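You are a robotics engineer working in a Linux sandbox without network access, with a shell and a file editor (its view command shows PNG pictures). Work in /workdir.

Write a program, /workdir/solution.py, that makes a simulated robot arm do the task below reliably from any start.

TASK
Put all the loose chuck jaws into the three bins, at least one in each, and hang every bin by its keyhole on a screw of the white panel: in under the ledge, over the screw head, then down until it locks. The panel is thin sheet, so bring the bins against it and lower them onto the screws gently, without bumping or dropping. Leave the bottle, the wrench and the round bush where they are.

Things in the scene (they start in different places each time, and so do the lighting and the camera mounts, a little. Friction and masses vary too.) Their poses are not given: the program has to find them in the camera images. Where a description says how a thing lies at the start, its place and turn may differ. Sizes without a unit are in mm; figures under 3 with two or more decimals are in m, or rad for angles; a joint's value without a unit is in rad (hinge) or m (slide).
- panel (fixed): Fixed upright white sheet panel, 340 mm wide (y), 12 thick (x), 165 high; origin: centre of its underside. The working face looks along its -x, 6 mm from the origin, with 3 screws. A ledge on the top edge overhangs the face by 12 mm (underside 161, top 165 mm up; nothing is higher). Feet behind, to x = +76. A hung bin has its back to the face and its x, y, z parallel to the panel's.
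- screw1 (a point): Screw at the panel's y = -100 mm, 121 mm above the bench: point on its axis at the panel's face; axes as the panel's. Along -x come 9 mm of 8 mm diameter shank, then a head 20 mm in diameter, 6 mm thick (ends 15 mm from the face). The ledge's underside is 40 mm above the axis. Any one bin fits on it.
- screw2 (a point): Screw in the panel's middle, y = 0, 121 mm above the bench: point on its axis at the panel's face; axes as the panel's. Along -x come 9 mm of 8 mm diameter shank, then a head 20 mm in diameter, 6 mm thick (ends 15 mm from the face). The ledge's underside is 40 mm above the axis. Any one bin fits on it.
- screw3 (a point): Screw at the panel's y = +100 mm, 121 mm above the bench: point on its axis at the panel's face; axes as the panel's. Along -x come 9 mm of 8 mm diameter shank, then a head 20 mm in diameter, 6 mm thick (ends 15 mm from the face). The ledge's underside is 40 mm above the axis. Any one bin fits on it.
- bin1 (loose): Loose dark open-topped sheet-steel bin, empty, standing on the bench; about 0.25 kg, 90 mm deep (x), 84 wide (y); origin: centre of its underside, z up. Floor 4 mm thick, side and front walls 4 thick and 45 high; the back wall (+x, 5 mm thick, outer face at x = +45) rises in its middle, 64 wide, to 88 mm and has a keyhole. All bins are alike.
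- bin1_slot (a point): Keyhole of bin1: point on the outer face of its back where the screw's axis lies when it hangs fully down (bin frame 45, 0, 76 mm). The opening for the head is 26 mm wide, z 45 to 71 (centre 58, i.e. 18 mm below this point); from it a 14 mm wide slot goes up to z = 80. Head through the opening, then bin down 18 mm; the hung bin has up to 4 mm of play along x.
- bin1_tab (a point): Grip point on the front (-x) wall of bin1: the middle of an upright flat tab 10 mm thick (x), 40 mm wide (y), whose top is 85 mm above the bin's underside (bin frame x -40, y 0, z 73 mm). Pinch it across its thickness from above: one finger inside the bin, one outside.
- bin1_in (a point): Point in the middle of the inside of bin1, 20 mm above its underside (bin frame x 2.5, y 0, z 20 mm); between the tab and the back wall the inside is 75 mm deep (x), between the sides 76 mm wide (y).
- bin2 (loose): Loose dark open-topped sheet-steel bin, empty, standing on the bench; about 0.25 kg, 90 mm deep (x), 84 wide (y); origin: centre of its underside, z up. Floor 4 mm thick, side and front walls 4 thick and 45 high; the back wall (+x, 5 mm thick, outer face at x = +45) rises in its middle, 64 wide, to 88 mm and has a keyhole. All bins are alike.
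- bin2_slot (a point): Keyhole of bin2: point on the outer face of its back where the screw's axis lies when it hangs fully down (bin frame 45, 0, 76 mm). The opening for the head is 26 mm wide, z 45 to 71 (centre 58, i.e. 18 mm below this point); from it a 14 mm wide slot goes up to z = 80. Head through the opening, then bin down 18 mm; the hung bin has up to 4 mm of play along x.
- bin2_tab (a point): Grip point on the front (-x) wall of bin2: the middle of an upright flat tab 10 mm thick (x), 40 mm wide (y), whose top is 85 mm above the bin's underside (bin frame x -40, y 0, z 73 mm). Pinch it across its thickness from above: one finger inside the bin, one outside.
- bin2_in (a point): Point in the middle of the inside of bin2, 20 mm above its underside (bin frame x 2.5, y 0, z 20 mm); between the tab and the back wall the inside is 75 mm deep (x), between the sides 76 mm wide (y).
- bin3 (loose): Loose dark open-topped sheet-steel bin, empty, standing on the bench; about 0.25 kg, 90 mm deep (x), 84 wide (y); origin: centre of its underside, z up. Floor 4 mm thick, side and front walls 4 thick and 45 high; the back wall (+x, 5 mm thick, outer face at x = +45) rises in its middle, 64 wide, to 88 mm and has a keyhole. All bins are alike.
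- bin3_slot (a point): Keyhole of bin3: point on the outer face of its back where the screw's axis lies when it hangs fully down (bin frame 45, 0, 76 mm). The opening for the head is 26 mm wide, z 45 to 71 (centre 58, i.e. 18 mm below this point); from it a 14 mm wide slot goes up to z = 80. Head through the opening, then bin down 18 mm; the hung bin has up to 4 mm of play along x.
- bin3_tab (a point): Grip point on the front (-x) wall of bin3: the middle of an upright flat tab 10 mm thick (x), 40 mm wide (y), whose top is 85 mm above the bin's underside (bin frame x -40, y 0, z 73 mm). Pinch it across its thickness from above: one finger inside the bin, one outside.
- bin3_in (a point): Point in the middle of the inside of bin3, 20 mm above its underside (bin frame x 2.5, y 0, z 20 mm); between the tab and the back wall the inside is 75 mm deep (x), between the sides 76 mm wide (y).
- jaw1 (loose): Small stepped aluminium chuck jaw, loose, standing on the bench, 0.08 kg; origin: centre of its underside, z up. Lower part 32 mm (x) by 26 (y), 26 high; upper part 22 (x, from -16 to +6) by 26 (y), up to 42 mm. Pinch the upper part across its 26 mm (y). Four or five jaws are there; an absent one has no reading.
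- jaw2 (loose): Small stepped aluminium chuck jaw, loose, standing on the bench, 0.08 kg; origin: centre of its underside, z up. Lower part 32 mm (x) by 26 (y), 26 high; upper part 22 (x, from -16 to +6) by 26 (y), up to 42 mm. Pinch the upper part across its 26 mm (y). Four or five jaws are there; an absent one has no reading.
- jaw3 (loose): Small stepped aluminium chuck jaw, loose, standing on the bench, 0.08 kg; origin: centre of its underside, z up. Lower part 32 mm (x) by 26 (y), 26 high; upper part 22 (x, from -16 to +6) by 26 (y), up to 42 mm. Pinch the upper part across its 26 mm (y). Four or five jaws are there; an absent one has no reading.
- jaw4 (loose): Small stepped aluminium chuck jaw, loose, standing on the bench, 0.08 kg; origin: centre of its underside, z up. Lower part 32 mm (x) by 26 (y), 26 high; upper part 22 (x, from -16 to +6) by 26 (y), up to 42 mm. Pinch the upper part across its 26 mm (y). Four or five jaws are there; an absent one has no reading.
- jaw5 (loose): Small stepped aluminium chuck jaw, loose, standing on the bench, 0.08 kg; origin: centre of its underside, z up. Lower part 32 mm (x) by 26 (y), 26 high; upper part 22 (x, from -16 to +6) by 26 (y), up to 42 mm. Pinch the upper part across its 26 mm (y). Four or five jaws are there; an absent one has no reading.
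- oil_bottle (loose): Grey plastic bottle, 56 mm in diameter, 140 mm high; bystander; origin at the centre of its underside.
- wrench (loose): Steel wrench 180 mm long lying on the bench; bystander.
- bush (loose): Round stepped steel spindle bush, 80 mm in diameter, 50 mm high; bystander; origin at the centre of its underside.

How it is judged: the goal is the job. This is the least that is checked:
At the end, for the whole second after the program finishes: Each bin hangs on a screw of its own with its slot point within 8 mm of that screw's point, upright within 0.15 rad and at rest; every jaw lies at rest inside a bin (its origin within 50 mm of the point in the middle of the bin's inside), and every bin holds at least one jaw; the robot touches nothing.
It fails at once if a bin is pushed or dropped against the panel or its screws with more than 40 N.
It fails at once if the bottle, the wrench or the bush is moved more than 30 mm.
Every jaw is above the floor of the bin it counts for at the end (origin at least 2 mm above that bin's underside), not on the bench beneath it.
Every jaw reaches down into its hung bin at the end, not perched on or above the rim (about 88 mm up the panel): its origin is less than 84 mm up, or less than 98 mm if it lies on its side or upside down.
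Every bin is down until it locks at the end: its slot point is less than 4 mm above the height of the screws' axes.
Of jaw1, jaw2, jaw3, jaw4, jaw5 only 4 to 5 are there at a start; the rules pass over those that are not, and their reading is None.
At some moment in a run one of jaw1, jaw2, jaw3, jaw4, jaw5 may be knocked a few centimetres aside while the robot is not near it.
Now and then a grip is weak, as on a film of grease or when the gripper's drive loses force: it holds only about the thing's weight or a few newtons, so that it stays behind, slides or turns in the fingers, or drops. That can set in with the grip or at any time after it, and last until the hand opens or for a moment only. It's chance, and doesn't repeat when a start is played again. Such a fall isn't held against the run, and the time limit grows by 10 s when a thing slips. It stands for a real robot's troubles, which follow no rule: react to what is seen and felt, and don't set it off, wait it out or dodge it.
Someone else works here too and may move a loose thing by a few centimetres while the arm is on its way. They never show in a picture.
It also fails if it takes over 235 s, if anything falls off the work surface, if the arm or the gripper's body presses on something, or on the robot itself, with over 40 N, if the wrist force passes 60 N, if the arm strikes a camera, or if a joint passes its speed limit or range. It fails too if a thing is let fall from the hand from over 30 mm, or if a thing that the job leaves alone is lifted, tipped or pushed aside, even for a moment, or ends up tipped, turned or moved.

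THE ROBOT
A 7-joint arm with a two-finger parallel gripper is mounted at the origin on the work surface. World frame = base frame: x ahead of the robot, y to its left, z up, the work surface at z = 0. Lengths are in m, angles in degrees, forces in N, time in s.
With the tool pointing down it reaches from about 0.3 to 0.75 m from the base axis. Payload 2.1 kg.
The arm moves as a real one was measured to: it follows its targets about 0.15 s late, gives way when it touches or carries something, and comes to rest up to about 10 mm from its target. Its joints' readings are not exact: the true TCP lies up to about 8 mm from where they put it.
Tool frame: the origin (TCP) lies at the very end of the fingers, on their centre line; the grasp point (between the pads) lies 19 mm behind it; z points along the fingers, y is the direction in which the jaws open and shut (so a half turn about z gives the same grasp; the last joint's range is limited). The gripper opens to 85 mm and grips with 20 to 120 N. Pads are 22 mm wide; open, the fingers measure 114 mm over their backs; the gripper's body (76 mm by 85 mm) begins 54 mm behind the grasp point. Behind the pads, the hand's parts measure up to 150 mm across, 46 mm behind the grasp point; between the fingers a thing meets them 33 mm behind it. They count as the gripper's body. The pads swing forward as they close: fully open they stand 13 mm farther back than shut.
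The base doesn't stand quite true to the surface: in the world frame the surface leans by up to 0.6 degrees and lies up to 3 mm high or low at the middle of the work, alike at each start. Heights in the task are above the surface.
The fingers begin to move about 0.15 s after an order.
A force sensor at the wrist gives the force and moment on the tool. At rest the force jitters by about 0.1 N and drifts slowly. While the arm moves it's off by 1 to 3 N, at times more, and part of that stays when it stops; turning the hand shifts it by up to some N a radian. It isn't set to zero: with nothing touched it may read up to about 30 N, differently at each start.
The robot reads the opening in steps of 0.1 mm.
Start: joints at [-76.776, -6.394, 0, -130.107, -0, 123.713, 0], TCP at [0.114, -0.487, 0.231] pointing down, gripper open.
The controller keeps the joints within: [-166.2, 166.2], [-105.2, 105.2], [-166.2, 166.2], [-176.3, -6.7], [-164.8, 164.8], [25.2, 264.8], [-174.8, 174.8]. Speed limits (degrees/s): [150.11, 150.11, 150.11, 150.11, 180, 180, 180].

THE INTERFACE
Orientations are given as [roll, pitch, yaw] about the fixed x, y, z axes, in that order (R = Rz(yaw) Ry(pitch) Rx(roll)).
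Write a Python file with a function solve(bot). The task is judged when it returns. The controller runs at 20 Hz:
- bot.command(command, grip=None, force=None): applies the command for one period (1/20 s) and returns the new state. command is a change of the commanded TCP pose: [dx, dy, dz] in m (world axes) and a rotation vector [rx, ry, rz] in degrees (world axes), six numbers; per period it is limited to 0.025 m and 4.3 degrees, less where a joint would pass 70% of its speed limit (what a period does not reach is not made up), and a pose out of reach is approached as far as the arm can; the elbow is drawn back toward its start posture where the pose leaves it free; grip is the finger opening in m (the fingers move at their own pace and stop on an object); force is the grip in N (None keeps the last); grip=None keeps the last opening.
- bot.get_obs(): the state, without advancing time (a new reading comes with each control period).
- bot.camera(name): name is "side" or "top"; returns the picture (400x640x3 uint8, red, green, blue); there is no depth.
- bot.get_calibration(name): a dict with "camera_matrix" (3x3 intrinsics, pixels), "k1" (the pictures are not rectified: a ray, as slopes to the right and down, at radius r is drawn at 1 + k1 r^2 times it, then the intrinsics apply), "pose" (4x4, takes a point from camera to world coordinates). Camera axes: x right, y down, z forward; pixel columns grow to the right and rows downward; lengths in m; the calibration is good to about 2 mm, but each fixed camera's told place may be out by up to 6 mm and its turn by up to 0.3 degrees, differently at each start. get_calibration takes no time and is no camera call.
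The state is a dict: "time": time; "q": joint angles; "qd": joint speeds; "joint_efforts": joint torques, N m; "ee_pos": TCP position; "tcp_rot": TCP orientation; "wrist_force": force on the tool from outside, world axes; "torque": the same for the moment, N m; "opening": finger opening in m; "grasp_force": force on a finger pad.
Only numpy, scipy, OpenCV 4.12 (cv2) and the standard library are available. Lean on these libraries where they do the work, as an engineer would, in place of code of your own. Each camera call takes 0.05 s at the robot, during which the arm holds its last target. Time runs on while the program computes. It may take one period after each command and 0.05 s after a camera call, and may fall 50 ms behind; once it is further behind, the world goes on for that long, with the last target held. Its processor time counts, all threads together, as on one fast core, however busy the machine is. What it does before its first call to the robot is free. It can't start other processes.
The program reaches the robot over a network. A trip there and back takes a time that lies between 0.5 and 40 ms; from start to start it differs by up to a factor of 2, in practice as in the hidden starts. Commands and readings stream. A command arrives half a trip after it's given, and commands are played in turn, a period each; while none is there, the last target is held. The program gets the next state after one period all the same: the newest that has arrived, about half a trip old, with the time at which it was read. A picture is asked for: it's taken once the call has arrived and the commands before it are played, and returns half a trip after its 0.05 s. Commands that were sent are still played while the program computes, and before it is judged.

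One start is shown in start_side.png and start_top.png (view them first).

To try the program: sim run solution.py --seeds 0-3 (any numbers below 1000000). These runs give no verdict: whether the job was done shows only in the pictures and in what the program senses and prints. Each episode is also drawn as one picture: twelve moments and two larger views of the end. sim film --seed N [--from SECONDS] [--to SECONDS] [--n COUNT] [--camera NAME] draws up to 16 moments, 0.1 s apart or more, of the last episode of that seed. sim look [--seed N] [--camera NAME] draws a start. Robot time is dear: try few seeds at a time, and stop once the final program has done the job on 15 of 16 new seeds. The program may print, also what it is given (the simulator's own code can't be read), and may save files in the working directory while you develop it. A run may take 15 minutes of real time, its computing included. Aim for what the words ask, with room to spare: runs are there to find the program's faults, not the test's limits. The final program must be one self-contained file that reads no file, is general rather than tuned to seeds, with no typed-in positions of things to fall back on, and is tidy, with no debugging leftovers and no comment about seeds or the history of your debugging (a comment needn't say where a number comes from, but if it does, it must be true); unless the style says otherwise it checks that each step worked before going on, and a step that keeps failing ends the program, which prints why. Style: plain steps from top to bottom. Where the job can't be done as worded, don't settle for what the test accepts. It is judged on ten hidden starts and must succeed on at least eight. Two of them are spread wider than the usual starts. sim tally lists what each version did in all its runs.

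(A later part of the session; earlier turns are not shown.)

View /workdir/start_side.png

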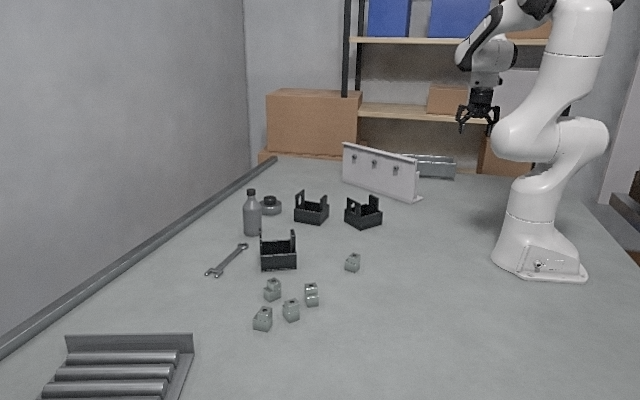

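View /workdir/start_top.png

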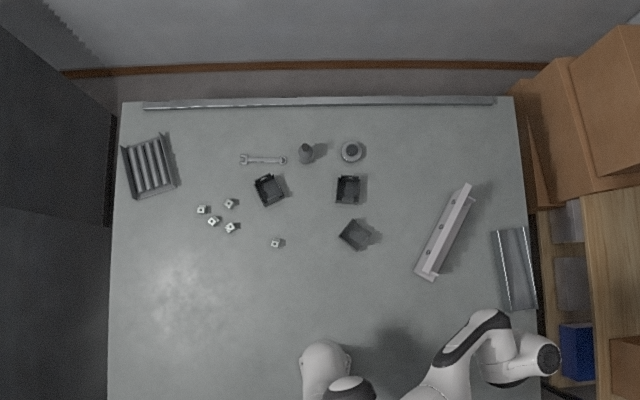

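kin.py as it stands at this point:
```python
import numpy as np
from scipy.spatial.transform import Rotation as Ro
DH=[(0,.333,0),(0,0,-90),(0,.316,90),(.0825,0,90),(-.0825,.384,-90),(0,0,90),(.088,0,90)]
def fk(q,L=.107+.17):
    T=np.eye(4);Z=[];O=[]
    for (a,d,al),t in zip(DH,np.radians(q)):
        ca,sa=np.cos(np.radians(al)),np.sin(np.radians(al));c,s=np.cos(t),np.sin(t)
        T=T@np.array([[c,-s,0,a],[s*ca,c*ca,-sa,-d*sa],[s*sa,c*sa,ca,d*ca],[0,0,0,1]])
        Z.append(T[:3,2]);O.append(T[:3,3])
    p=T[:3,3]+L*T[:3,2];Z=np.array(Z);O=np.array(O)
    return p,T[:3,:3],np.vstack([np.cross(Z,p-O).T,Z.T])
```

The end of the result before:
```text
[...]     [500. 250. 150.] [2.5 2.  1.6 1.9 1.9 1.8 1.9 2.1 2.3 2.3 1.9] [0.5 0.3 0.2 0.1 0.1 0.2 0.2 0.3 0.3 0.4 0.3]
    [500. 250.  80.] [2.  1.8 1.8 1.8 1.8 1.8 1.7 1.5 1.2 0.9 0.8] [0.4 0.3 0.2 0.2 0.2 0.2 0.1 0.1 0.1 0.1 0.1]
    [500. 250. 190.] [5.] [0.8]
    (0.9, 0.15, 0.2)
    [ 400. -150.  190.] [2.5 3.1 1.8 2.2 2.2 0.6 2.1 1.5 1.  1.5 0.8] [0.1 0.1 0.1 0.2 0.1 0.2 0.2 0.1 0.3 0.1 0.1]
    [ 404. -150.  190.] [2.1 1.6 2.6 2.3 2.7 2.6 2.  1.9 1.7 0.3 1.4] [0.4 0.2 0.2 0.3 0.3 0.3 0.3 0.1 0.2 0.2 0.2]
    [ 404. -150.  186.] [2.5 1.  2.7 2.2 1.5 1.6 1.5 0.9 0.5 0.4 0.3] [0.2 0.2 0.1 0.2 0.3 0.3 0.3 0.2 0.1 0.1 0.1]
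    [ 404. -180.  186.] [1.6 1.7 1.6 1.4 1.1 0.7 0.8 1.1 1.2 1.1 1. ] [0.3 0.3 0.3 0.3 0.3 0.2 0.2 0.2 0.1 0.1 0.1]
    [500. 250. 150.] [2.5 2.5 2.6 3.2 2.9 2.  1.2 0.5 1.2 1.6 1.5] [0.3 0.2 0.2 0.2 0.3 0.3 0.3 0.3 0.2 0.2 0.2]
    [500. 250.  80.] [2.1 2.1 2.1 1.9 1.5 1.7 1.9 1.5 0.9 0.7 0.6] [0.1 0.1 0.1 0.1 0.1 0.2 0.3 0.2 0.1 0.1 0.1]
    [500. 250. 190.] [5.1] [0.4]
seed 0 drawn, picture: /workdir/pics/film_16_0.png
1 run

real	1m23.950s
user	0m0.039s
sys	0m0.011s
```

```bash
cd /workdir; cat > a2.py <<'E'
import pickle,cv2,sys
from kin import *
np.set_printoptions(precision=2,suppress=True,linewidth=170)
log,shots,cal=pickle.load(open('exp2.pk','rb'))
E=[];V=[];T=[]
for i,l in enumerate(log):
    p,R,J=fk(l['q'],.2804)
    c=log[max(i-2,0)]
    e=np.r_[c['cp']-l['ee_pos'],(Ro.from_rotvec(c['cR'])*Ro.from_euler('xyz',l['tcp_rot'],degrees=True).inv()).as_rotvec()]
    Jf=fk(l['q'],.107)[2]
    K=Jf.T@np.diag([750]*3+[15]*3)@Jf+np.diag([40,30,50,25,35,25,10])
    E.append(np.degrees(np.linalg.pinv(J)@l['e']));V.append(l['qd']);T.append(K@np.linalg.pinv(J)@e)
E,V,T=map(np.array,(E,V,T))
a,b=330,960
im=np.full((7*200,(b-a)*3,3),255,np.uint8)
for j in range(7):
    y=j*200+100;cv2.line(im,(0,y),(im.shape[1],y),(0,0,0))
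    for A,s,c in((E,150,(255,0,0)),(np.arcsinh(V),18,(0,0,255)),(T,30,(0,160,0))):
        cv2.polylines(im,[np.c_[np.arange(len(A[a:b]))*3,y-np.clip(A[a:b,j]*s,-99,99)].astype(np.int32)],False,c)
cv2.imwrite('p.png',im)
EF=np.array([l['joint_efforts'] for l in log])
for j in range(7):
    m=(abs(V[:,j])>.4)&(abs(V[:,j])<4)
    print(j+1,[np.percentile(A[m&(V[:,j]*s>0),j],[10,50,90]) for A in (T,) for s in(1,-1)],np.median(EF[:,j]))
E
python3 a2.py
```

View /workdir/p.png

```text
1 [array([-0.06,  0.39,  1.05]), array([-0.55, -0.1 ,  0.1 ])] 0.6273889545100907
2 [array([0.47, 0.97, 1.67]), array([-2.78, -2.4 , -2.06])] -22.839748698446005
3 [array([-0.58, -0.35,  1.41]), array([-0.27,  0.56,  1.02])] 0.5309562542029439
4 [array([1.03, 1.26, 1.61]), array([-1.2 , -0.72, -0.28])] 22.122235044466535
5 [array([0.58, 0.76, 0.94]), array([-1.33, -0.82, -0.56])] 1.1750997117746889
6 [array([0.79, 0.97, 1.12]), array([-0.89, -0.8 , -0.68])] 2.7908878206049224
7 [array([0.11, 0.35, 0.5 ]), array([-0.51, -0.31, -0.25])] -0.14893488434226554
```

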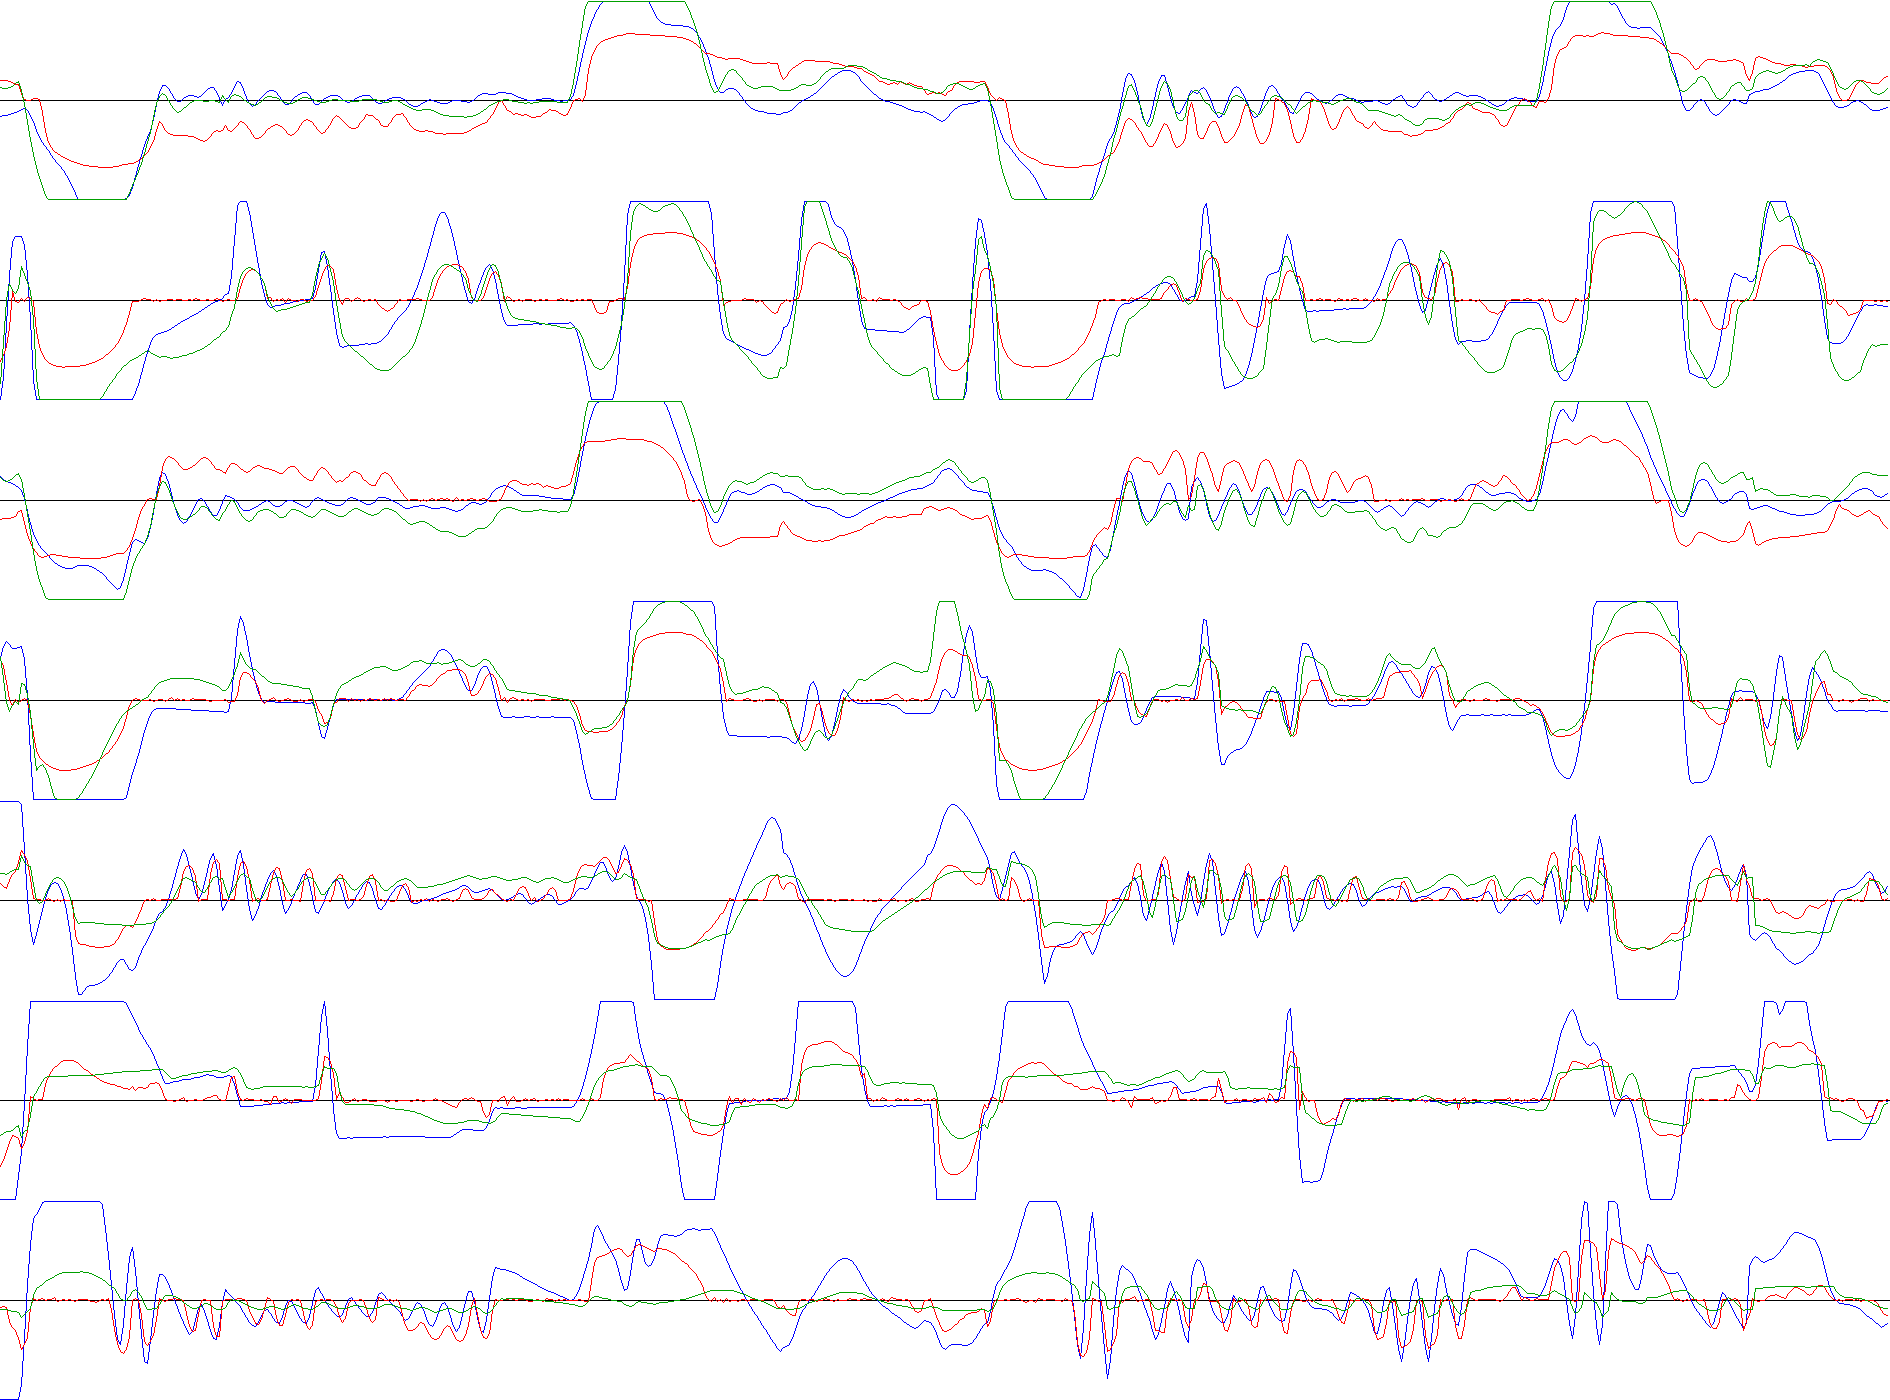

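```bash
cd /workdir; cat > v2.py <<'E'
import pickle,cv2,numpy as np
def L(s,n): 
    d=pickle.load(open(f'data/seed{s}.pk','rb'));return np.mean(d[n],0)[...,::-1]
def z(im,x,y,w,h,f):
    c=im[y:y+h,x:x+w];c=(c-c.min())/(c.max()-c.min())*255
    return cv2.resize(c,None,fx=f,fy=f,interpolation=cv2.INTER_CUBIC).clip(0,255).astype(np.uint8)
cv2.imwrite('a.png',np.vstack([np.hstack([z(L(s,'top'),x,y,75,75,8) for s,x,y in((1,205,180),(11,210,195),(3,215,175))]),
 np.hstack([z(L(s,'side'),x,y,100,75,6) for s,x,y in((1,255,240),(11,260,250),(3,230,245))])]))
cv2.imwrite('b.png',np.vstack([np.hstack([z(L(s,'top'),x,y,90,120,6) for s,x,y in((0,385,190),(4,365,175),(10,365,170))]),
 np.hstack([z(L(s,'side'),x,y,108,90,5) for s,x,y in((0,345,135),(4,310,140),(10,325,140))])]))
E
python3 v2.py
```

View /workdir/a.png

View /workdir/b.png

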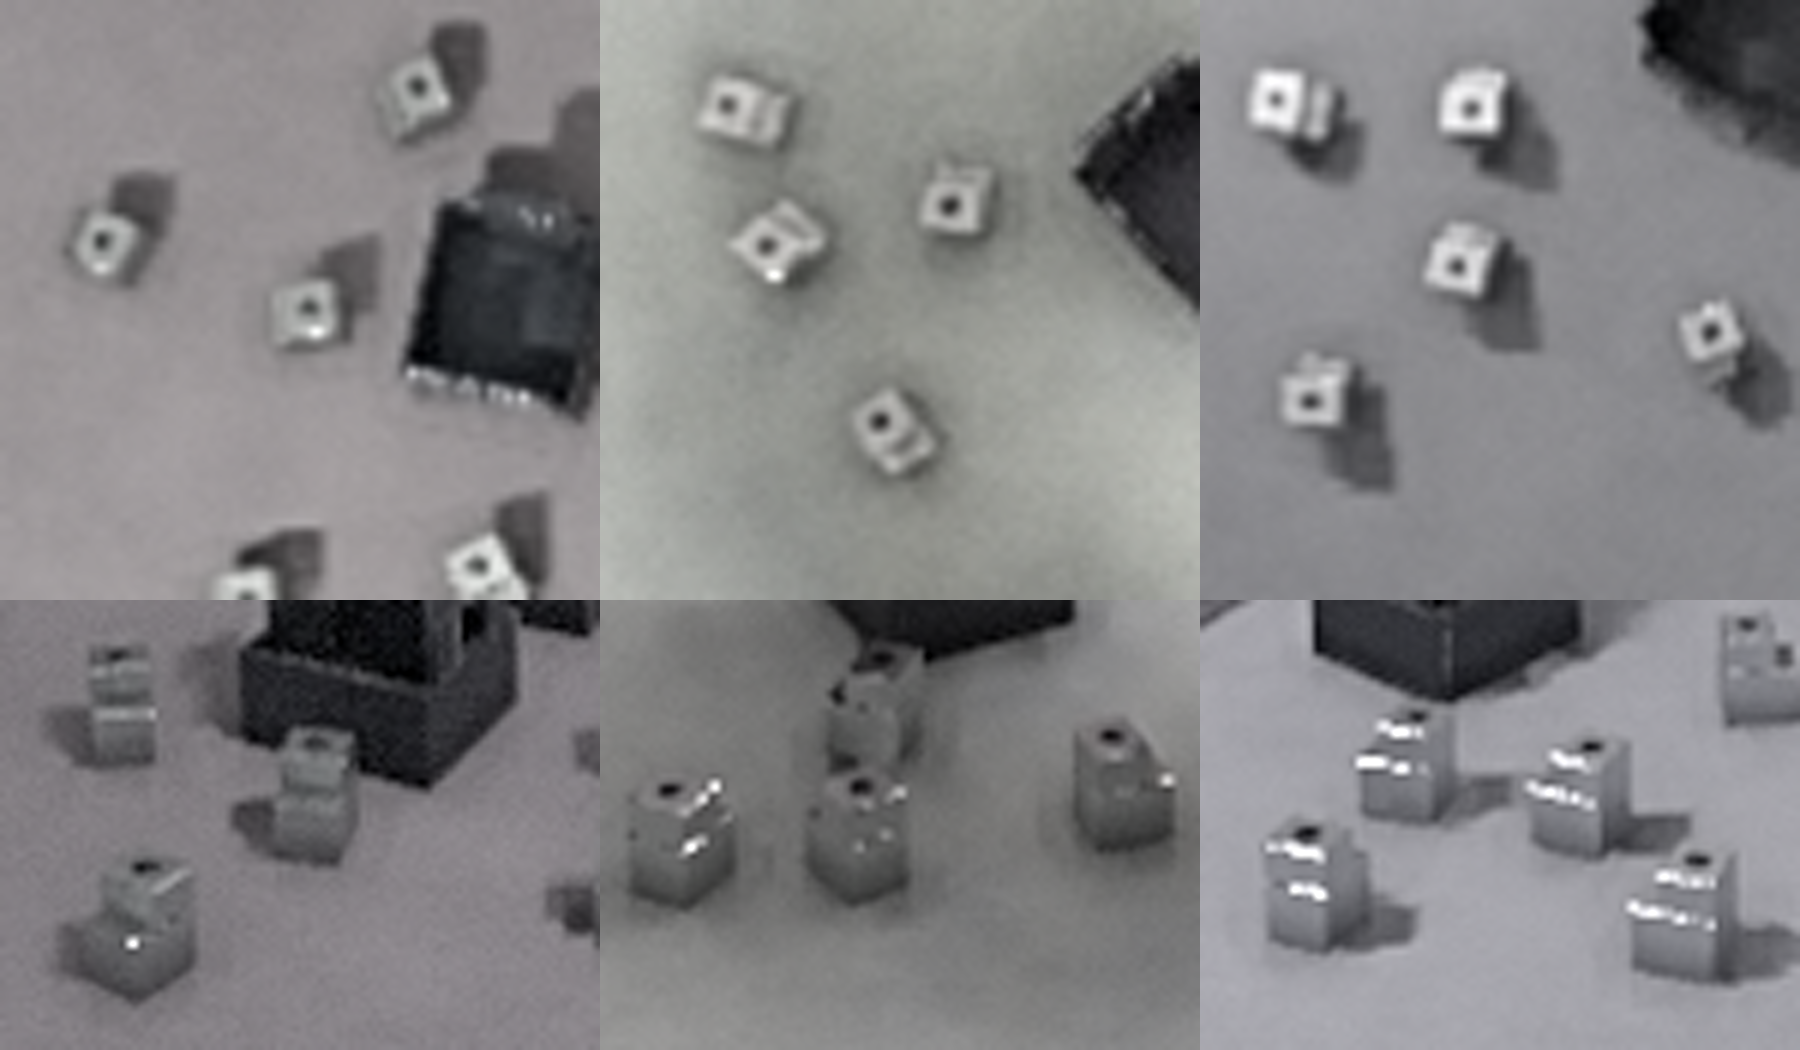

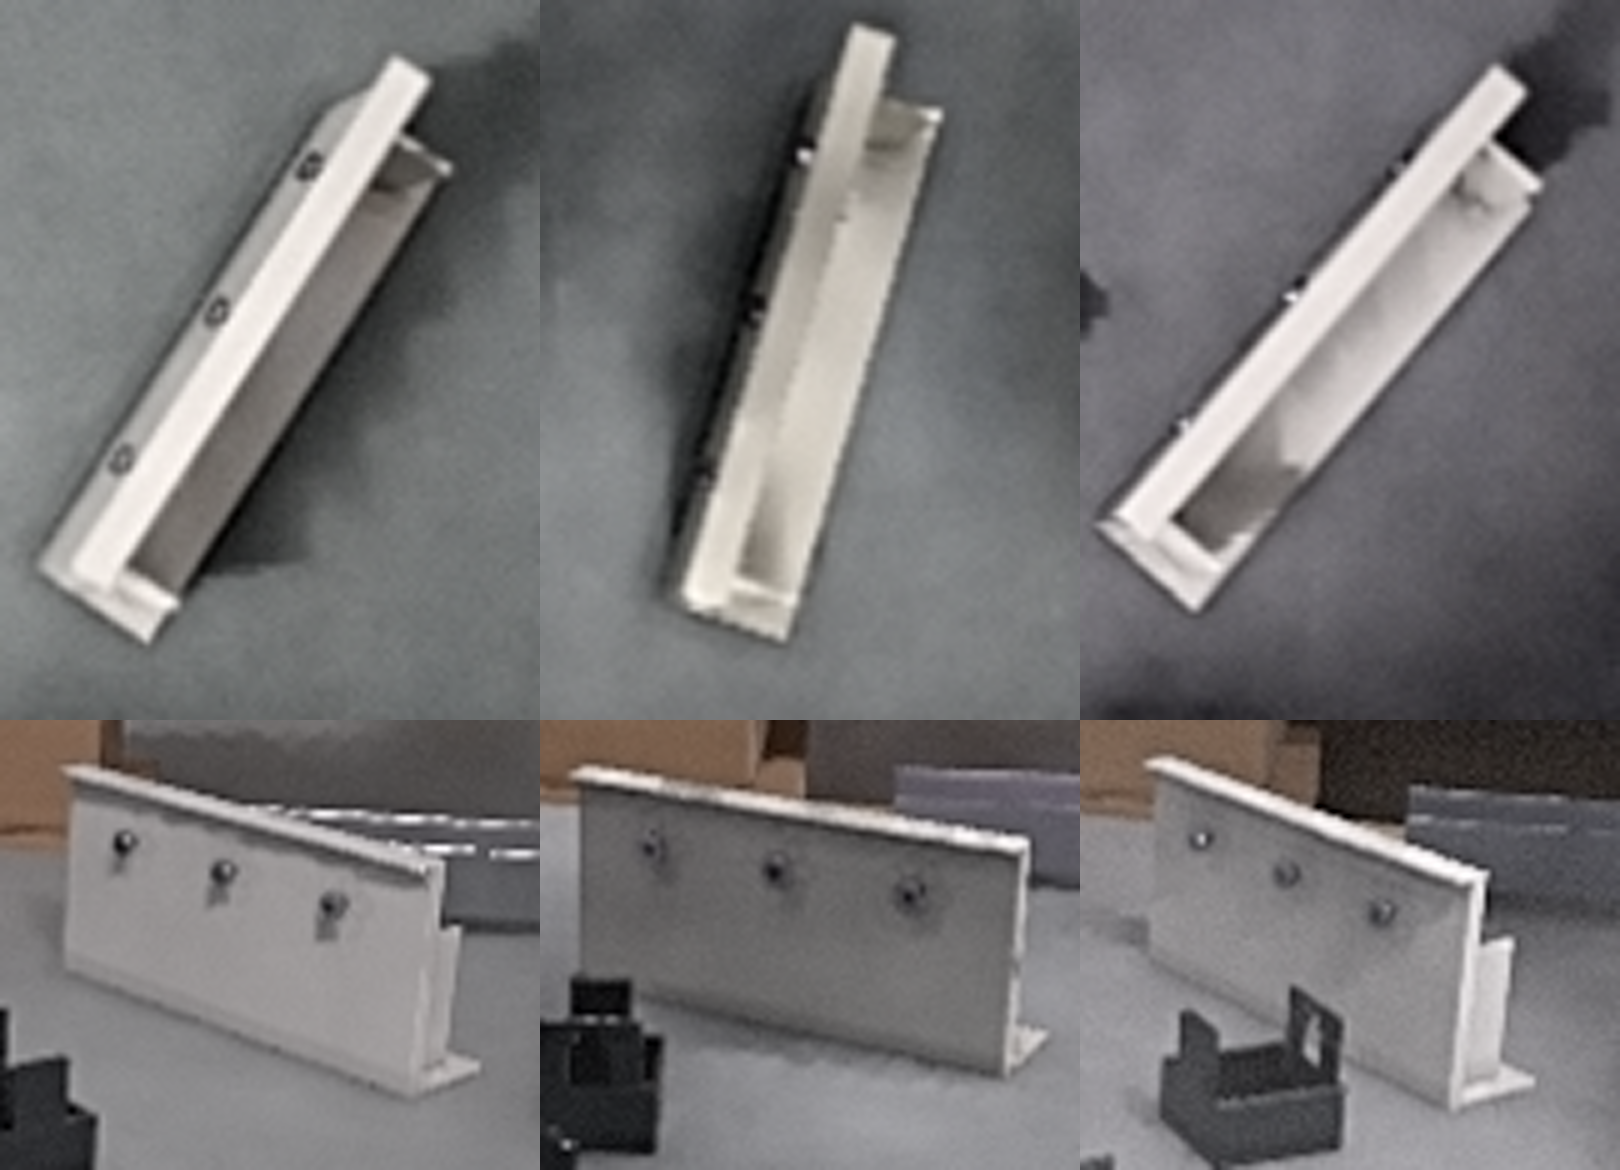

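```bash
cd /workdir; mkdir -p src; cat > src/1_geo.py <<'E'
"""Put the chuck jaws into the three bins and hang the bins on the panel.

All poses are in the bench frame (the bench top is z = 0), in m and rad.
"""
import itertools

import cv2
import numpy as np
from scipy.optimize import least_squares
from scipy.spatial.transform import Rotation

cv2.setNumThreads(1)
MM = 0.001
DEG = np.pi / 180


class Failed(Exception):
    """A step kept failing; the message says which and why."""


# ---------------------------------------------------------------- geometry

def pose(x=0.0, y=0.0, z=0.0, yaw=0.0):
    c, s = np.cos(yaw), np.sin(yaw)
    return np.array([[c, -s, 0, x], [s, c, 0, y], [0, 0, 1, z], [0, 0, 0, 1.0]])


def twist(six):
    """The pose with translation six[:3] and rotation vector six[3:]."""
    T = np.eye(4)
    T[:3, :3] = cv2.Rodrigues(np.array(six[3:], float))[0]
    T[:3, 3] = six[:3]
    return T


def difference(A, B):
    """Translation and rotation vector, in bench axes, that take pose B to pose A."""
    return np.r_[A[:3, 3] - B[:3, 3], Rotation.from_matrix(A[:3, :3] @ B[:3, :3].T).as_rotvec()]


def shifted(T, six):
    """Pose T moved and turned about its own origin, in bench axes."""
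    out = twist(six)
    out[:3, :3] = out[:3, :3] @ T[:3, :3]
    out[:3, 3] += T[:3, 3]
    return out


def apply(T, points):
    return np.asarray(points) @ T[:3, :3].T + T[:3, 3]


def yaw_of(T):
    return np.arctan2(T[1, 0], T[0, 0])


def wrap(angle):
    return (angle + np.pi) % (2 * np.pi) - np.pi


def apart(A, B):
    return np.linalg.norm(A[:2, 3] - B[:2, 3])


class Shape:
    """A union of boxes (x0, x1, y0, y1, z0, z1 in mm) with points along its convex edges."""

    def __init__(self, boxes, spacing=5, dark=False, edged=None):
        boxes = np.array(boxes, float).reshape(-1, 3, 2) * MM
        self.low, self.high, self.dark = boxes[..., 0], boxes[..., 1], dark
        self.centre = (self.low.min(0) + self.high.max(0)) / 2
        self.radius = np.linalg.norm(self.high.max(0) - self.centre)
        rows, axes = [], np.eye(3)
        edges = itertools.product(boxes[:edged], range(3), (0, 1), (0, 1))
        for number, (box, along, i, j) in enumerate(edges):
            a, b = (along + 1) % 3, (along + 2) % 3
            length = box[along, 1] - box[along, 0]
            count = max(1, round(length / (spacing * MM)))
            for k in range(count):
                point = (axes[along] * (box[along, 0] + (k + 0.5) * length / count)
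                         + axes[a] * box[a, i] + axes[b] * box[b, j])
                rows.append(np.r_[point, axes[along], axes[a] * (2 * i - 1), axes[b] * (2 * j - 1), number])
        rows = np.array(rows)
        for i, j in ((1, 1), (1, -1), (-1, 1)):
            rows = rows[self.distance(rows[:, :3] + 0.2 * MM * (i * rows[:, 6:9] + j * rows[:, 9:12])) > 0]
        self.points, self.tangents, self.face_a, self.face_b = np.split(rows[:, :12], 4, axis=1)
        self.edge = rows[:, 12].astype(int)

    def distance(self, points):
        """Distance of each point from the shape, 0 inside."""
        gap = np.maximum(np.maximum(self.low - points[:, None], points[:, None] - self.high), 0)
        return np.sqrt((gap ** 2).sum(2).min(1))


class Thing:
    """A shape at a pose."""

    def __init__(self, shape, T):
        self.shape, self.T = shape, T

    def entry(self, eye, points):
        """Where each ray from eye (0) through a point (1) first meets the thing; inf if it misses."""
        back = np.linalg.inv(self.T)
        eye = apply(back, eye)
        rays = apply(back, points) - eye + 1e-12
        a, b = (self.shape.low - eye) / rays[:, None], (self.shape.high - eye) / rays[:, None]
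        near, far = np.minimum(a, b).max(2), np.maximum(a, b).min(2)
        return np.where(near < far, near, np.inf).min(1)

    def distance(self, points):
        return self.shape.distance(apply(np.linalg.inv(self.T), points))


BIN = Shape([(-45, 45, -42, 42, 0, 4), (-45, 45, -42, -38, 0, 45), (-45, 45, 38, 42, 0, 45),
             (-45, -41, -42, 42, 0, 45), (40, 45, -42, 42, 0, 45), (-45, -35, -20, 20, 4, 85),
             (40, 45, -32, -13, 45, 88), (40, 45, 13, 32, 45, 88), (40, 45, -13, -7, 71, 88),
             (40, 45, 7, 13, 71, 88), (40, 45, -7, 7, 80, 88)], dark=True)
JAW = Shape([(-16, 16, -13, 13, 0, 26), (-16, 6, -13, 13, 26, 42)], spacing=4)
PANEL = Shape([(-6, 6, -170, 170, 0, 161), (-18, 6, -170, 170, 161, 165), (6, 76, -170, 170, 0, 6),
               (6, 60, -155, -145, 6, 110), (6, 60, 145, 155, 6, 110)]
              + [(-21, -6, y - 10, y + 10, 111, 131) for y in (-100, 0, 100)], spacing=7, edged=2)
BOTTLE = Shape([(-28, 28, -28, 28, 0, 110), (-14, 14, -14, 14, 110, 140)], spacing=10)

JAW_HOLE = np.array([-5, 0, 42]) * MM
WORK_AREA = (0.28, 0.86, -0.66, 0.60)      # the part of the bench that is searched: x0, x1, y0, y1

E
cat > src/2_cam.py <<'E'

# ---------------------------------------------------------------- cameras and pictures

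class Camera:
    def __init__(self, calibration):
        self.K, self.k1 = np.array(calibration["camera_matrix"]), calibration["k1"]
        self.told = np.array(calibration["pose"])
        self.T = self.told.copy()

    @property
    def eye(self):
        return self.T[:3, 3]

    def project(self, points):
        p = (np.asarray(points) - self.eye) @ self.T[:3, :3]
        slope = p[..., :2] / p[..., 2:]
        slope = slope * (1 + self.k1 * (slope ** 2).sum(-1, keepdims=True))
        return slope * self.K.diagonal()[:2] + self.K[:2, 2]

    def at_height(self, pixels, z):
        """The points at height z that are seen at these pixels."""
        slope = cv2.undistortPoints(np.array(pixels, float).reshape(-1, 1, 2), self.K,
                                    np.array([self.k1, 0, 0, 0]))[:, 0]
        rays = np.c_[slope, np.ones(len(slope))] @ self.T[:3, :3].T
        return self.eye + rays * ((z - self.eye[2]) / rays[:, 2:])


def sample(image, pixels):
    """Values of an image at an (m, n, 2) or (n, 2) array of pixel positions."""
    if not pixels.size:
        return np.zeros(pixels.shape[:-1] + image.shape[2:], np.float32)
    grid = pixels.astype(np.float32).reshape(-1, *pixels.shape[-2:])
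    values = cv2.remap(image, grid, None, cv2.INTER_CUBIC, borderMode=cv2.BORDER_REPLICATE)
    return values.reshape(pixels.shape[:-1] + image.shape[2:])


def blur(image, sigma):
    return cv2.GaussianBlur(image, (0, 0), sigma)


def bench_grid(z, step):
    """Points at height z over the work area, x down the rows and y along the columns."""
    x, y = np.meshgrid(np.arange(*WORK_AREA[:2], step), np.arange(*WORK_AREA[2:], step), indexing="ij")
    return np.dstack([x, y, np.full_like(x, z)])


def peaks(score, count, spacing):
    """Row and column of the highest values of a map that lie at least spacing cells apart."""
    score, found = score.astype(np.float32), []
    for _ in range(count):
        column, row = cv2.minMaxLoc(score)[3]
        found.append((row, column))
        cv2.circle(score, (column, row), int(spacing), -1e9, -1)
    return found


class View:
    """A grey picture, scaled so that the bench is about 1, and the camera that took it."""

    def __init__(self, camera, frames):
        self.camera = camera
        grey = np.mean([cv2.cvtColor(f, cv2.COLOR_RGB2GRAY) for f in frames], 0, dtype=np.float32)
        self.grey = grey / np.median(sample(grey, camera.project(bench_grid(0, 0.03))))
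        smooth = blur(self.grey, 0.5)
        self.slope = np.dstack([cv2.Scharr(smooth, cv2.CV_32F, 1, 0), cv2.Scharr(smooth, cv2.CV_32F, 0, 1)]) / 32

    def edges(self, thing, others=()):
        """The thing's visible edge points: indices, pixels, image normals, and which are on its outline.

        On the outline the normal points outward. Of a dark thing only those parts of the outline
        are kept that have no dark thing behind them.
        """
        shape, R, eye = thing.shape, thing.T[:3, :3], self.camera.eye
        points = apply(thing.T, shape.points)
        a, b = shape.face_a @ R.T, shape.face_b @ R.T
        sight = eye - points
        facing_a, facing_b = (a * sight).sum(1) > 0, (b * sight).sum(1) > 0
        outline = facing_a != facing_b
        index = np.flatnonzero(outline if shape.dark else facing_a | facing_b)
        points, outward, sight = points[index], (a + b)[index], sight[index]
        tangents = shape.tangents[index] @ R.T
        across = np.cross(tangents, sight)
        length = np.linalg.norm(across, axis=1)
        across *= (np.sign((across * outward).sum(1)) / length)[:, None]
        keep = length > 0.35 * np.linalg.norm(sight, axis=1)
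        for other in [thing] + [o for o in others if o is not thing and self.overlap(o, thing)]:
            keep &= other.entry(eye, points + 0.1 * MM * outward) > 1
            if other is not thing or shape.dark:
                beside = other.entry(eye, points + 4 * MM * across)
                keep &= beside == np.inf if shape.dark and other.shape.dark else beside > 1
        index, points = index[keep], points[keep]
        pixels = self.camera.project(points)
        along = self.camera.project(points + MM * tangents[keep]) - pixels
        normals = along[:, ::-1] * [1, -1] / np.linalg.norm(along, axis=1, keepdims=True)
        normals *= np.sign(((self.camera.project(points + MM * across[keep]) - pixels) * normals).sum(1))[:, None]
        return index, pixels, normals, outline[index]

    def overlap(self, one, other):
        rays = np.array([apply(t.T, t.shape.centre) for t in (one, other)]) - self.camera.eye
        ranges = np.linalg.norm(rays, axis=1)
        angle = np.linalg.norm(rays[0] / ranges[0] - rays[1] / ranges[1])
        return angle < one.shape.radius / ranges[0] + other.shape.radius / ranges[1]

    def rise(self, pixels, normals):
        """Slope of the brightness along the normals."""
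        return (sample(self.slope, pixels) * normals).sum(-1)

    def match(self, thing, others, reach):
        """Look up to reach pixels across each visible edge point for the edge in the picture."""
        index, pixels, normals, _ = self.edges(thing, others)
        steps = np.arange(-reach - 0.5, reach + 0.51, 0.25)
        rise = self.rise(pixels[:, None] + steps[:, None] * normals[:, None], normals[:, None])
        if not thing.shape.dark:
            rise = np.abs(rise)
        left, mid, right = rise[:, :-2], rise[:, 1:-1], rise[:, 2:]
        best = np.argmax(np.where((mid > left) & (mid >= right), mid, 0) * np.exp(-0.5 * (steps[1:-1] / reach) ** 2), 1)
        left, mid, right = (r[np.arange(len(best)), best] for r in (left, mid, right))
        found = (mid > left) & (mid >= right) & (mid > (0.05 if thing.shape.dark else 0.02))
        offset = steps[best + 1] + 0.125 * (left - right) / np.minimum(left - 2 * mid + right, -1e-9)
        weight = np.minimum(mid / 0.12, 1)
        return Match(self.camera, thing.shape.points[index][found], (pixels + offset[:, None] * normals)[found],
                     (normals * weight[:, None])[found], len(index))

    def dark_spot(self, pixel, reach):
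        """Position and contrast of the deepest small dark spot near a pixel."""
        steps = np.arange(-reach - 5, reach + 5.01, 0.25)
        grid = np.dstack(np.meshgrid(steps, steps)) + pixel
        patch = sample(self.grey, grid)
        depth = (blur(patch, 7) - blur(patch, 3))[20:-20, 20:-20]
        _, contrast, _, (column, row) = cv2.minMaxLoc(depth)
        near = np.maximum(depth - 0.6 * contrast, 0) + 1e-12
        near[np.linalg.norm(grid[20:-20, 20:-20] - grid[row + 20, column + 20], axis=2) > 2] = 0
        return (grid[20:-20, 20:-20] * near[..., None]).sum((0, 1)) / near.sum(), contrast


class Match:
    """Points of a thing, the pixels where they were found, and weighted directions in which that holds."""

    def __init__(self, camera, points, pixels, normals, sought):
        self.camera, self.points, self.pixels, self.normals, self.sought = camera, points, pixels, normals, sought

    def misses(self, T):
        return ((self.camera.project(apply(T, self.points)) - self.pixels) * self.normals).sum(1)

    def hits(self, T):
        """Number of points that lie within 0.8 pixel of where pose T puts them."""
        return int((np.abs(self.misses(T)) < 0.8 * np.linalg.norm(self.normals, axis=1)).sum())


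def softened(misses):
    """Pixel misses as residuals in which outliers count little and neighbours aren't taken as independent."""
    return np.sign(misses) * np.sqrt(np.log1p((misses / 0.5) ** 2)) * 0.7


def fit(thing, views, others=(), reaches=(3, 1.5, 1.5), spread=(0.02, 0.02, 0, 0, 0, 0.3)):
    """Move a thing onto its edges in the views; return the share of its edge points that then fit.

    spread says how far each of the six coordinates may be off; 0 holds it fixed.
    """
    start, spread = thing.T, np.array(spread)
    free, x = np.eye(6)[spread > 0] * spread, np.zeros(np.count_nonzero(spread))
    for reach in reaches:
        matches = [view.match(thing, others, reach) for view in views]

        def residuals(x):
            T = shifted(start, x @ free)
            return np.concatenate([softened(m.misses(T) * 1.5 / reach) for m in matches] + [x])

        x = least_squares(residuals, x, method="lm", max_nfev=6 * (len(x) + 1), ftol=1e-3).x
        thing.T = shifted(start, x @ free)
    return sum(m.hits(thing.T) for m in matches) / max(sum(m.sought for m in matches), 1)

E
cat > src/3_find.py <<'E'

# ---------------------------------------------------------------- finding things

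def search_rectangle(image, step, size, bands, yaws):
    """Slide and turn a rectangle over a top-down map; return the best score and yaw at each cell.

    bands lists (from, to, weight): the mean of the map between these distances outside the
    rectangle's outline counts with this weight.
    """
    half = int((np.hypot(*size) / 2 + 0.015) / step)
    x, y = np.mgrid[-half:half + 1, -half:half + 1] * step
    scores = []
    for yaw in yaws:
        c, s = np.cos(yaw), np.sin(yaw)
        outside = np.maximum(np.abs(c * x + s * y) - size[0] / 2, np.abs(c * y - s * x) - size[1] / 2)
        masks = [np.clip(np.minimum(outside - a, b - outside) / step + 0.5, 0, 1) for a, b, _ in bands]
        kernel = sum(band[2] * mask / mask.sum() for band, mask in zip(bands, masks))
        scores.append(cv2.filter2D(image, -1, kernel.astype(np.float32)))
    return np.max(scores, 0), yaws[np.argmax(scores, 0)]


def edge_strength(view, thing, others=(), shifts=np.zeros((1, 2))):
    """How clearly the picture has a step along each of the thing's edges, summed; one value per pixel shift."""
    index, pixels, normals, _ = view.edges(thing, others)
    member = (thing.shape.edge[index][:, None] == np.unique(thing.shape.edge[index])).astype(float)
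    rise = view.rise(pixels + shifts[:, None], normals) @ member / member.sum(0)
    return np.sqrt(np.abs(rise)) @ member.sum(0)


def find_panel(top, side):
    """The panel, from the bright strip of its ledge in the top view."""
    step = 4 * MM
    grid = bench_grid(0.165, step)
    image = np.log(sample(top.grey, top.camera.project(grid)).clip(0.5, 2))
    score, yaws = search_rectangle(image, step, (0.024, 0.340), [(-0.012, 0, 1), (0, 0.012, -1)],
                                   np.arange(0, 180, 3) * DEG)
    candidates = []
    for cell in peaks(score, 4, 4):
        middle, yaw = grid[cell], yaws[cell]
        if np.dot([np.cos(yaw), np.sin(yaw), 0], side.camera.eye - middle) > 0:
            yaw += np.pi                    # the working face is the one that the side camera sees
        for slide in (-0.012, 0, 0.012):
            panel = Thing(PANEL, pose(*middle[:2], 0, yaw) @ pose(0.006, slide))
            fit(panel, [top], reaches=(3, 1.5))
            candidates.append((edge_strength(top, panel)[0] + edge_strength(side, panel, (), pixel_shifts(6)).max(), panel))
    return max(candidates, key=lambda c: c[0])[1]


def pixel_shifts(reach, step=1.0):
    steps = np.arange(-reach, reach + step / 2, step)
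    return np.array(list(itertools.product(steps, steps)))


def spot_bins(top, count, hung=()):
    """Rough poses of the bins on the bench, from their dark rims; the yaw is known to a quarter turn."""
    step = 3 * MM
    grid = bench_grid(0.040, step)
    image = np.log(sample(top.grey, top.camera.project(grid)).clip(0.3, 1.0))
    score, yaws = search_rectangle(image, step, (0.088, 0.088), [(-0.012, 0, -1), (0.002, 0.014, 1)],
                                   np.arange(0, 90, 5) * DEG)
    for thing in hung:
        score[np.linalg.norm(grid[..., :2] - thing.T[:2, 3], axis=2) < 0.08] = 0
    return [Thing(BIN, pose(*grid[cell][:2], 0, yaws[cell])) for cell in peaks(score, count, 0.08 / step)
            if score[cell] > 0.25]


def darkness(view, thing, others):
    """How much darker than its surroundings the picture is where the thing, and no other, would be."""
    middle = np.round(view.camera.project(apply(thing.T, thing.shape.centre)))
    corners = np.array(list(itertools.product((0, 1), repeat=3)), bool)
    masks = np.zeros((2, 400, 400), np.uint8)
    for other in [thing] + [o for o in others if o is not thing and o.shape.dark]:
        boxes = np.where(corners, other.shape.high[:, None], other.shape.low[:, None])
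        for box in (view.camera.project(apply(other.T, boxes)) - middle + 49.5) * 4 + 1.5:
            cv2.fillConvexPoly(masks[int(other is not thing)], cv2.convexHull(np.round(box).astype(np.int32)), 255)
    own = cv2.resize(masks[0] & ~masks[1], (100, 100), interpolation=cv2.INTER_AREA) / 255
    patch = cv2.getRectSubPix(view.grey, (100, 100), tuple(middle))
    dark, light = np.percentile(patch[own > 0.5], 50) if own.max() > 0.5 else 0, np.percentile(patch, 65)
    return (own * np.clip(((dark + light) / 2 - patch) / max(light - dark, 0.1) * 4, -1, 1)).sum()


def turn_bins(views, bins, others):
    """Settle which side of each bin is its back, and fit it."""
    for thing in bins + bins:
        options = []
        for quarter in range(4):
            option = Thing(BIN, thing.T @ pose(yaw=quarter * np.pi / 2))
            rest = [o for o in bins + others if o is not thing]
            share = fit(option, views, rest, reaches=(2.5, 1.5))
            options.append((sum(darkness(view, option, rest) for view in views), share, option.T))
        thing.T = max(options, key=lambda o: o[0])[2]
        thing.dbg = [(round(o[0]), round(o[1], 2)) for o in options]


def aim_side_camera(side, bins):
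    """Turn the side camera so that the bins found from above fall on their outlines in its picture."""
    shifts = pixel_shifts(9, 0.5)
    total = np.zeros(len(shifts))
    for thing in bins:
        scores = []
        for quarter in range(4):
            _, pixels, normals, _ = side.edges(Thing(BIN, thing.T @ pose(yaw=quarter * np.pi / 2)))
            scores.append(side.rise(pixels + shifts[:, None], normals).clip(-0.15, 0.15).sum(1))
        total += np.max(scores, 0)
    right, down = shifts[np.argmax(total)] / side.camera.K[0, 0]
    side.camera.T = side.camera.T @ twist([0, 0, 0, down, -right, 0])


def ring(radius, count=12):
    angles = np.arange(count) * 2 * np.pi / count
    return radius * np.c_[np.cos(angles), np.sin(angles), np.zeros(count)]


def spot_holes(top, height):
    """Points at this height where the top view has a dark spot in a small bright face."""
    grid = bench_grid(height, 2 * MM)
    depth = sample(blur(top.grey, 1.75) - blur(top.grey, 0.75), top.camera.project(grid))
    holes = grid[(depth > 0.02) & (depth == cv2.dilate(depth, np.ones((7, 7))))]
    middle = sample(top.grey, top.camera.project(holes))
    face = sample(top.grey, top.camera.project(holes[:, None] + ring(8.5 * MM)))
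    around = sample(top.grey, top.camera.project(holes[:, None] + ring(30 * MM)))
    contrast = (np.sort(face, 1)[:, 1] - middle) / face.mean(1)
    lighter = face.mean(1) / np.median(around, 1)
    return [(h, c, l) for h, c, l in zip(holes, contrast, lighter) if c > 0.12 and l > 0.9]


def jaw_at(hole, yaw):
    return Thing(JAW, pose(*hole[:2], 0, yaw) @ pose(-JAW_HOLE[0]))


def turn_jaw(views, hole, others):
    """The standing jaw with its hole at this point whose edges best suit the views."""
    def strength(yaw):
        return sum(edge_strength(view, jaw_at(hole, yaw), others, pixel_shifts(0.4, 0.4)).max() for view in views)
    yaws = np.arange(0, 360, 10) * DEG
    s = [strength(y) for y in yaws]
    yaw = yaws[np.argmax(s)]
    yaw = max(yaw + np.arange(-6, 7, 3) * DEG, key=strength)
    jaw = jaw_at(hole, yaw); jaw.dbg = np.array(s)
    return jaw


def find_bottle(top, side):
    """The bottle, from its dark cap in both views and its flanks in the side view."""
    grid = bench_grid(0, 4 * MM)
    up = np.array([0, 0, 1.0])
    caps = [sample(blur(np.log(view.grey.clip(0.2)), 5) - blur(np.log(view.grey.clip(0.2)), 2),
                   view.camera.project(grid + z * up)) for view, z in ((top, 0.140), (side, 0.134))]
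    candidates = []
    for cell in peaks(np.minimum(2 * caps[0], caps[1]), 25, 4):
        across = np.cross(grid[cell] - side.camera.eye, up)
        across /= np.linalg.norm(across)
        axis = grid[cell] + np.arange(0.010, 0.085, 0.005)[:, None] * up
        score = min(2 * caps[0][cell], caps[1][cell], 0.2)
        for flank in (-0.028, 0.028):
            pixels = side.camera.project(axis + flank * across) + np.arange(-1.5, 1.6, 0.5)[:, None, None] * [1, 0]
            score *= min(np.median(np.abs(side.rise(pixels, [1, 0])), 1).max(), 0.06)
        candidates.append((score, cell))
    candidates.sort(reverse=True)
    b = Thing(BOTTLE, pose(*grid[candidates[0][1]])); b.dbg = [round(c[0]*1e4,1) for c in candidates[:3]]
    return b

E
cat > t1.py <<'E'
import pickle,time,sys,glob
exec(''.join(open(f).read() for f in sorted(glob.glob('src/[123]*.py'))))
np.set_printoptions(precision=2,suppress=True,linewidth=170)
def draw(v,things,box,f):
    x0,x1,y0,y1=box
    im=cv2.cvtColor(cv2.resize((v.grey[y0:y1,x0:x1]*130).clip(0,255).astype(np.uint8),None,fx=f,fy=f,interpolation=cv2.INTER_CUBIC),cv2.COLOR_GRAY2BGR)
    for t in things:
        for p in v.edges(t,things)[1]: cv2.circle(im,tuple(np.round((p-[x0,y0]+.5)*f-.5).astype(int).tolist()),1,(0,0,255),-1)
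    return im
if __name__=='__main__':
  ims=[]
  for s in range(12):
    d=pickle.load(open(f'data/seed{s}.pk','rb'))
    t=[time.process_time()]
    top,side=[View(Camera(d['c'+n]),d[n]) for n in('top','side')]
    bins=spot_bins(top,3);t.append(time.process_time())
    aim_side_camera(side,bins);t.append(time.process_time())
    panel=find_panel(top,side);t.append(time.process_time())
    turn_bins([top,side],bins,[panel]);t.append(time.process_time())
    bottle=find_bottle(top,side);t.append(time.process_time())
    H=spot_holes(top,.042)
    print(s,np.diff(t),'panel',panel.T[:2,3],round(yaw_of(panel.T)/DEG),'bottle',bottle.T[:2,3],bottle.dbg)
    for b in bins:print('  ',b.T[:2,3],b.dbg)
    jaws=[]
    for h,c,l in H:
        h=top.camera.at_height(top.dark_spot(top.camera.project(h),1)[0],.042)[0]
        p,cs=side.dark_spot(side.camera.project(h),3)
        j=turn_jaw([top,side],h,[]);jaws.append(j)
        k=np.argmax(j.dbg)
        print('   hole',h[:2],np.array([c,l,cs]),p-side.camera.project(h),np.roll(j.dbg,-k)[::9])
    th=bins+[panel,bottle]+jaws
    ims.append(np.hstack([draw(top,th,(170,510,115,305),3),draw(side,th,(170,460,145,335),3)]))
  for k in range(4):cv2.imwrite(f'o{k}.png',np.vstack(ims[3*k:3*k+3]))
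E
OMP_NUM_THREADS=1 python3 t1.py
```

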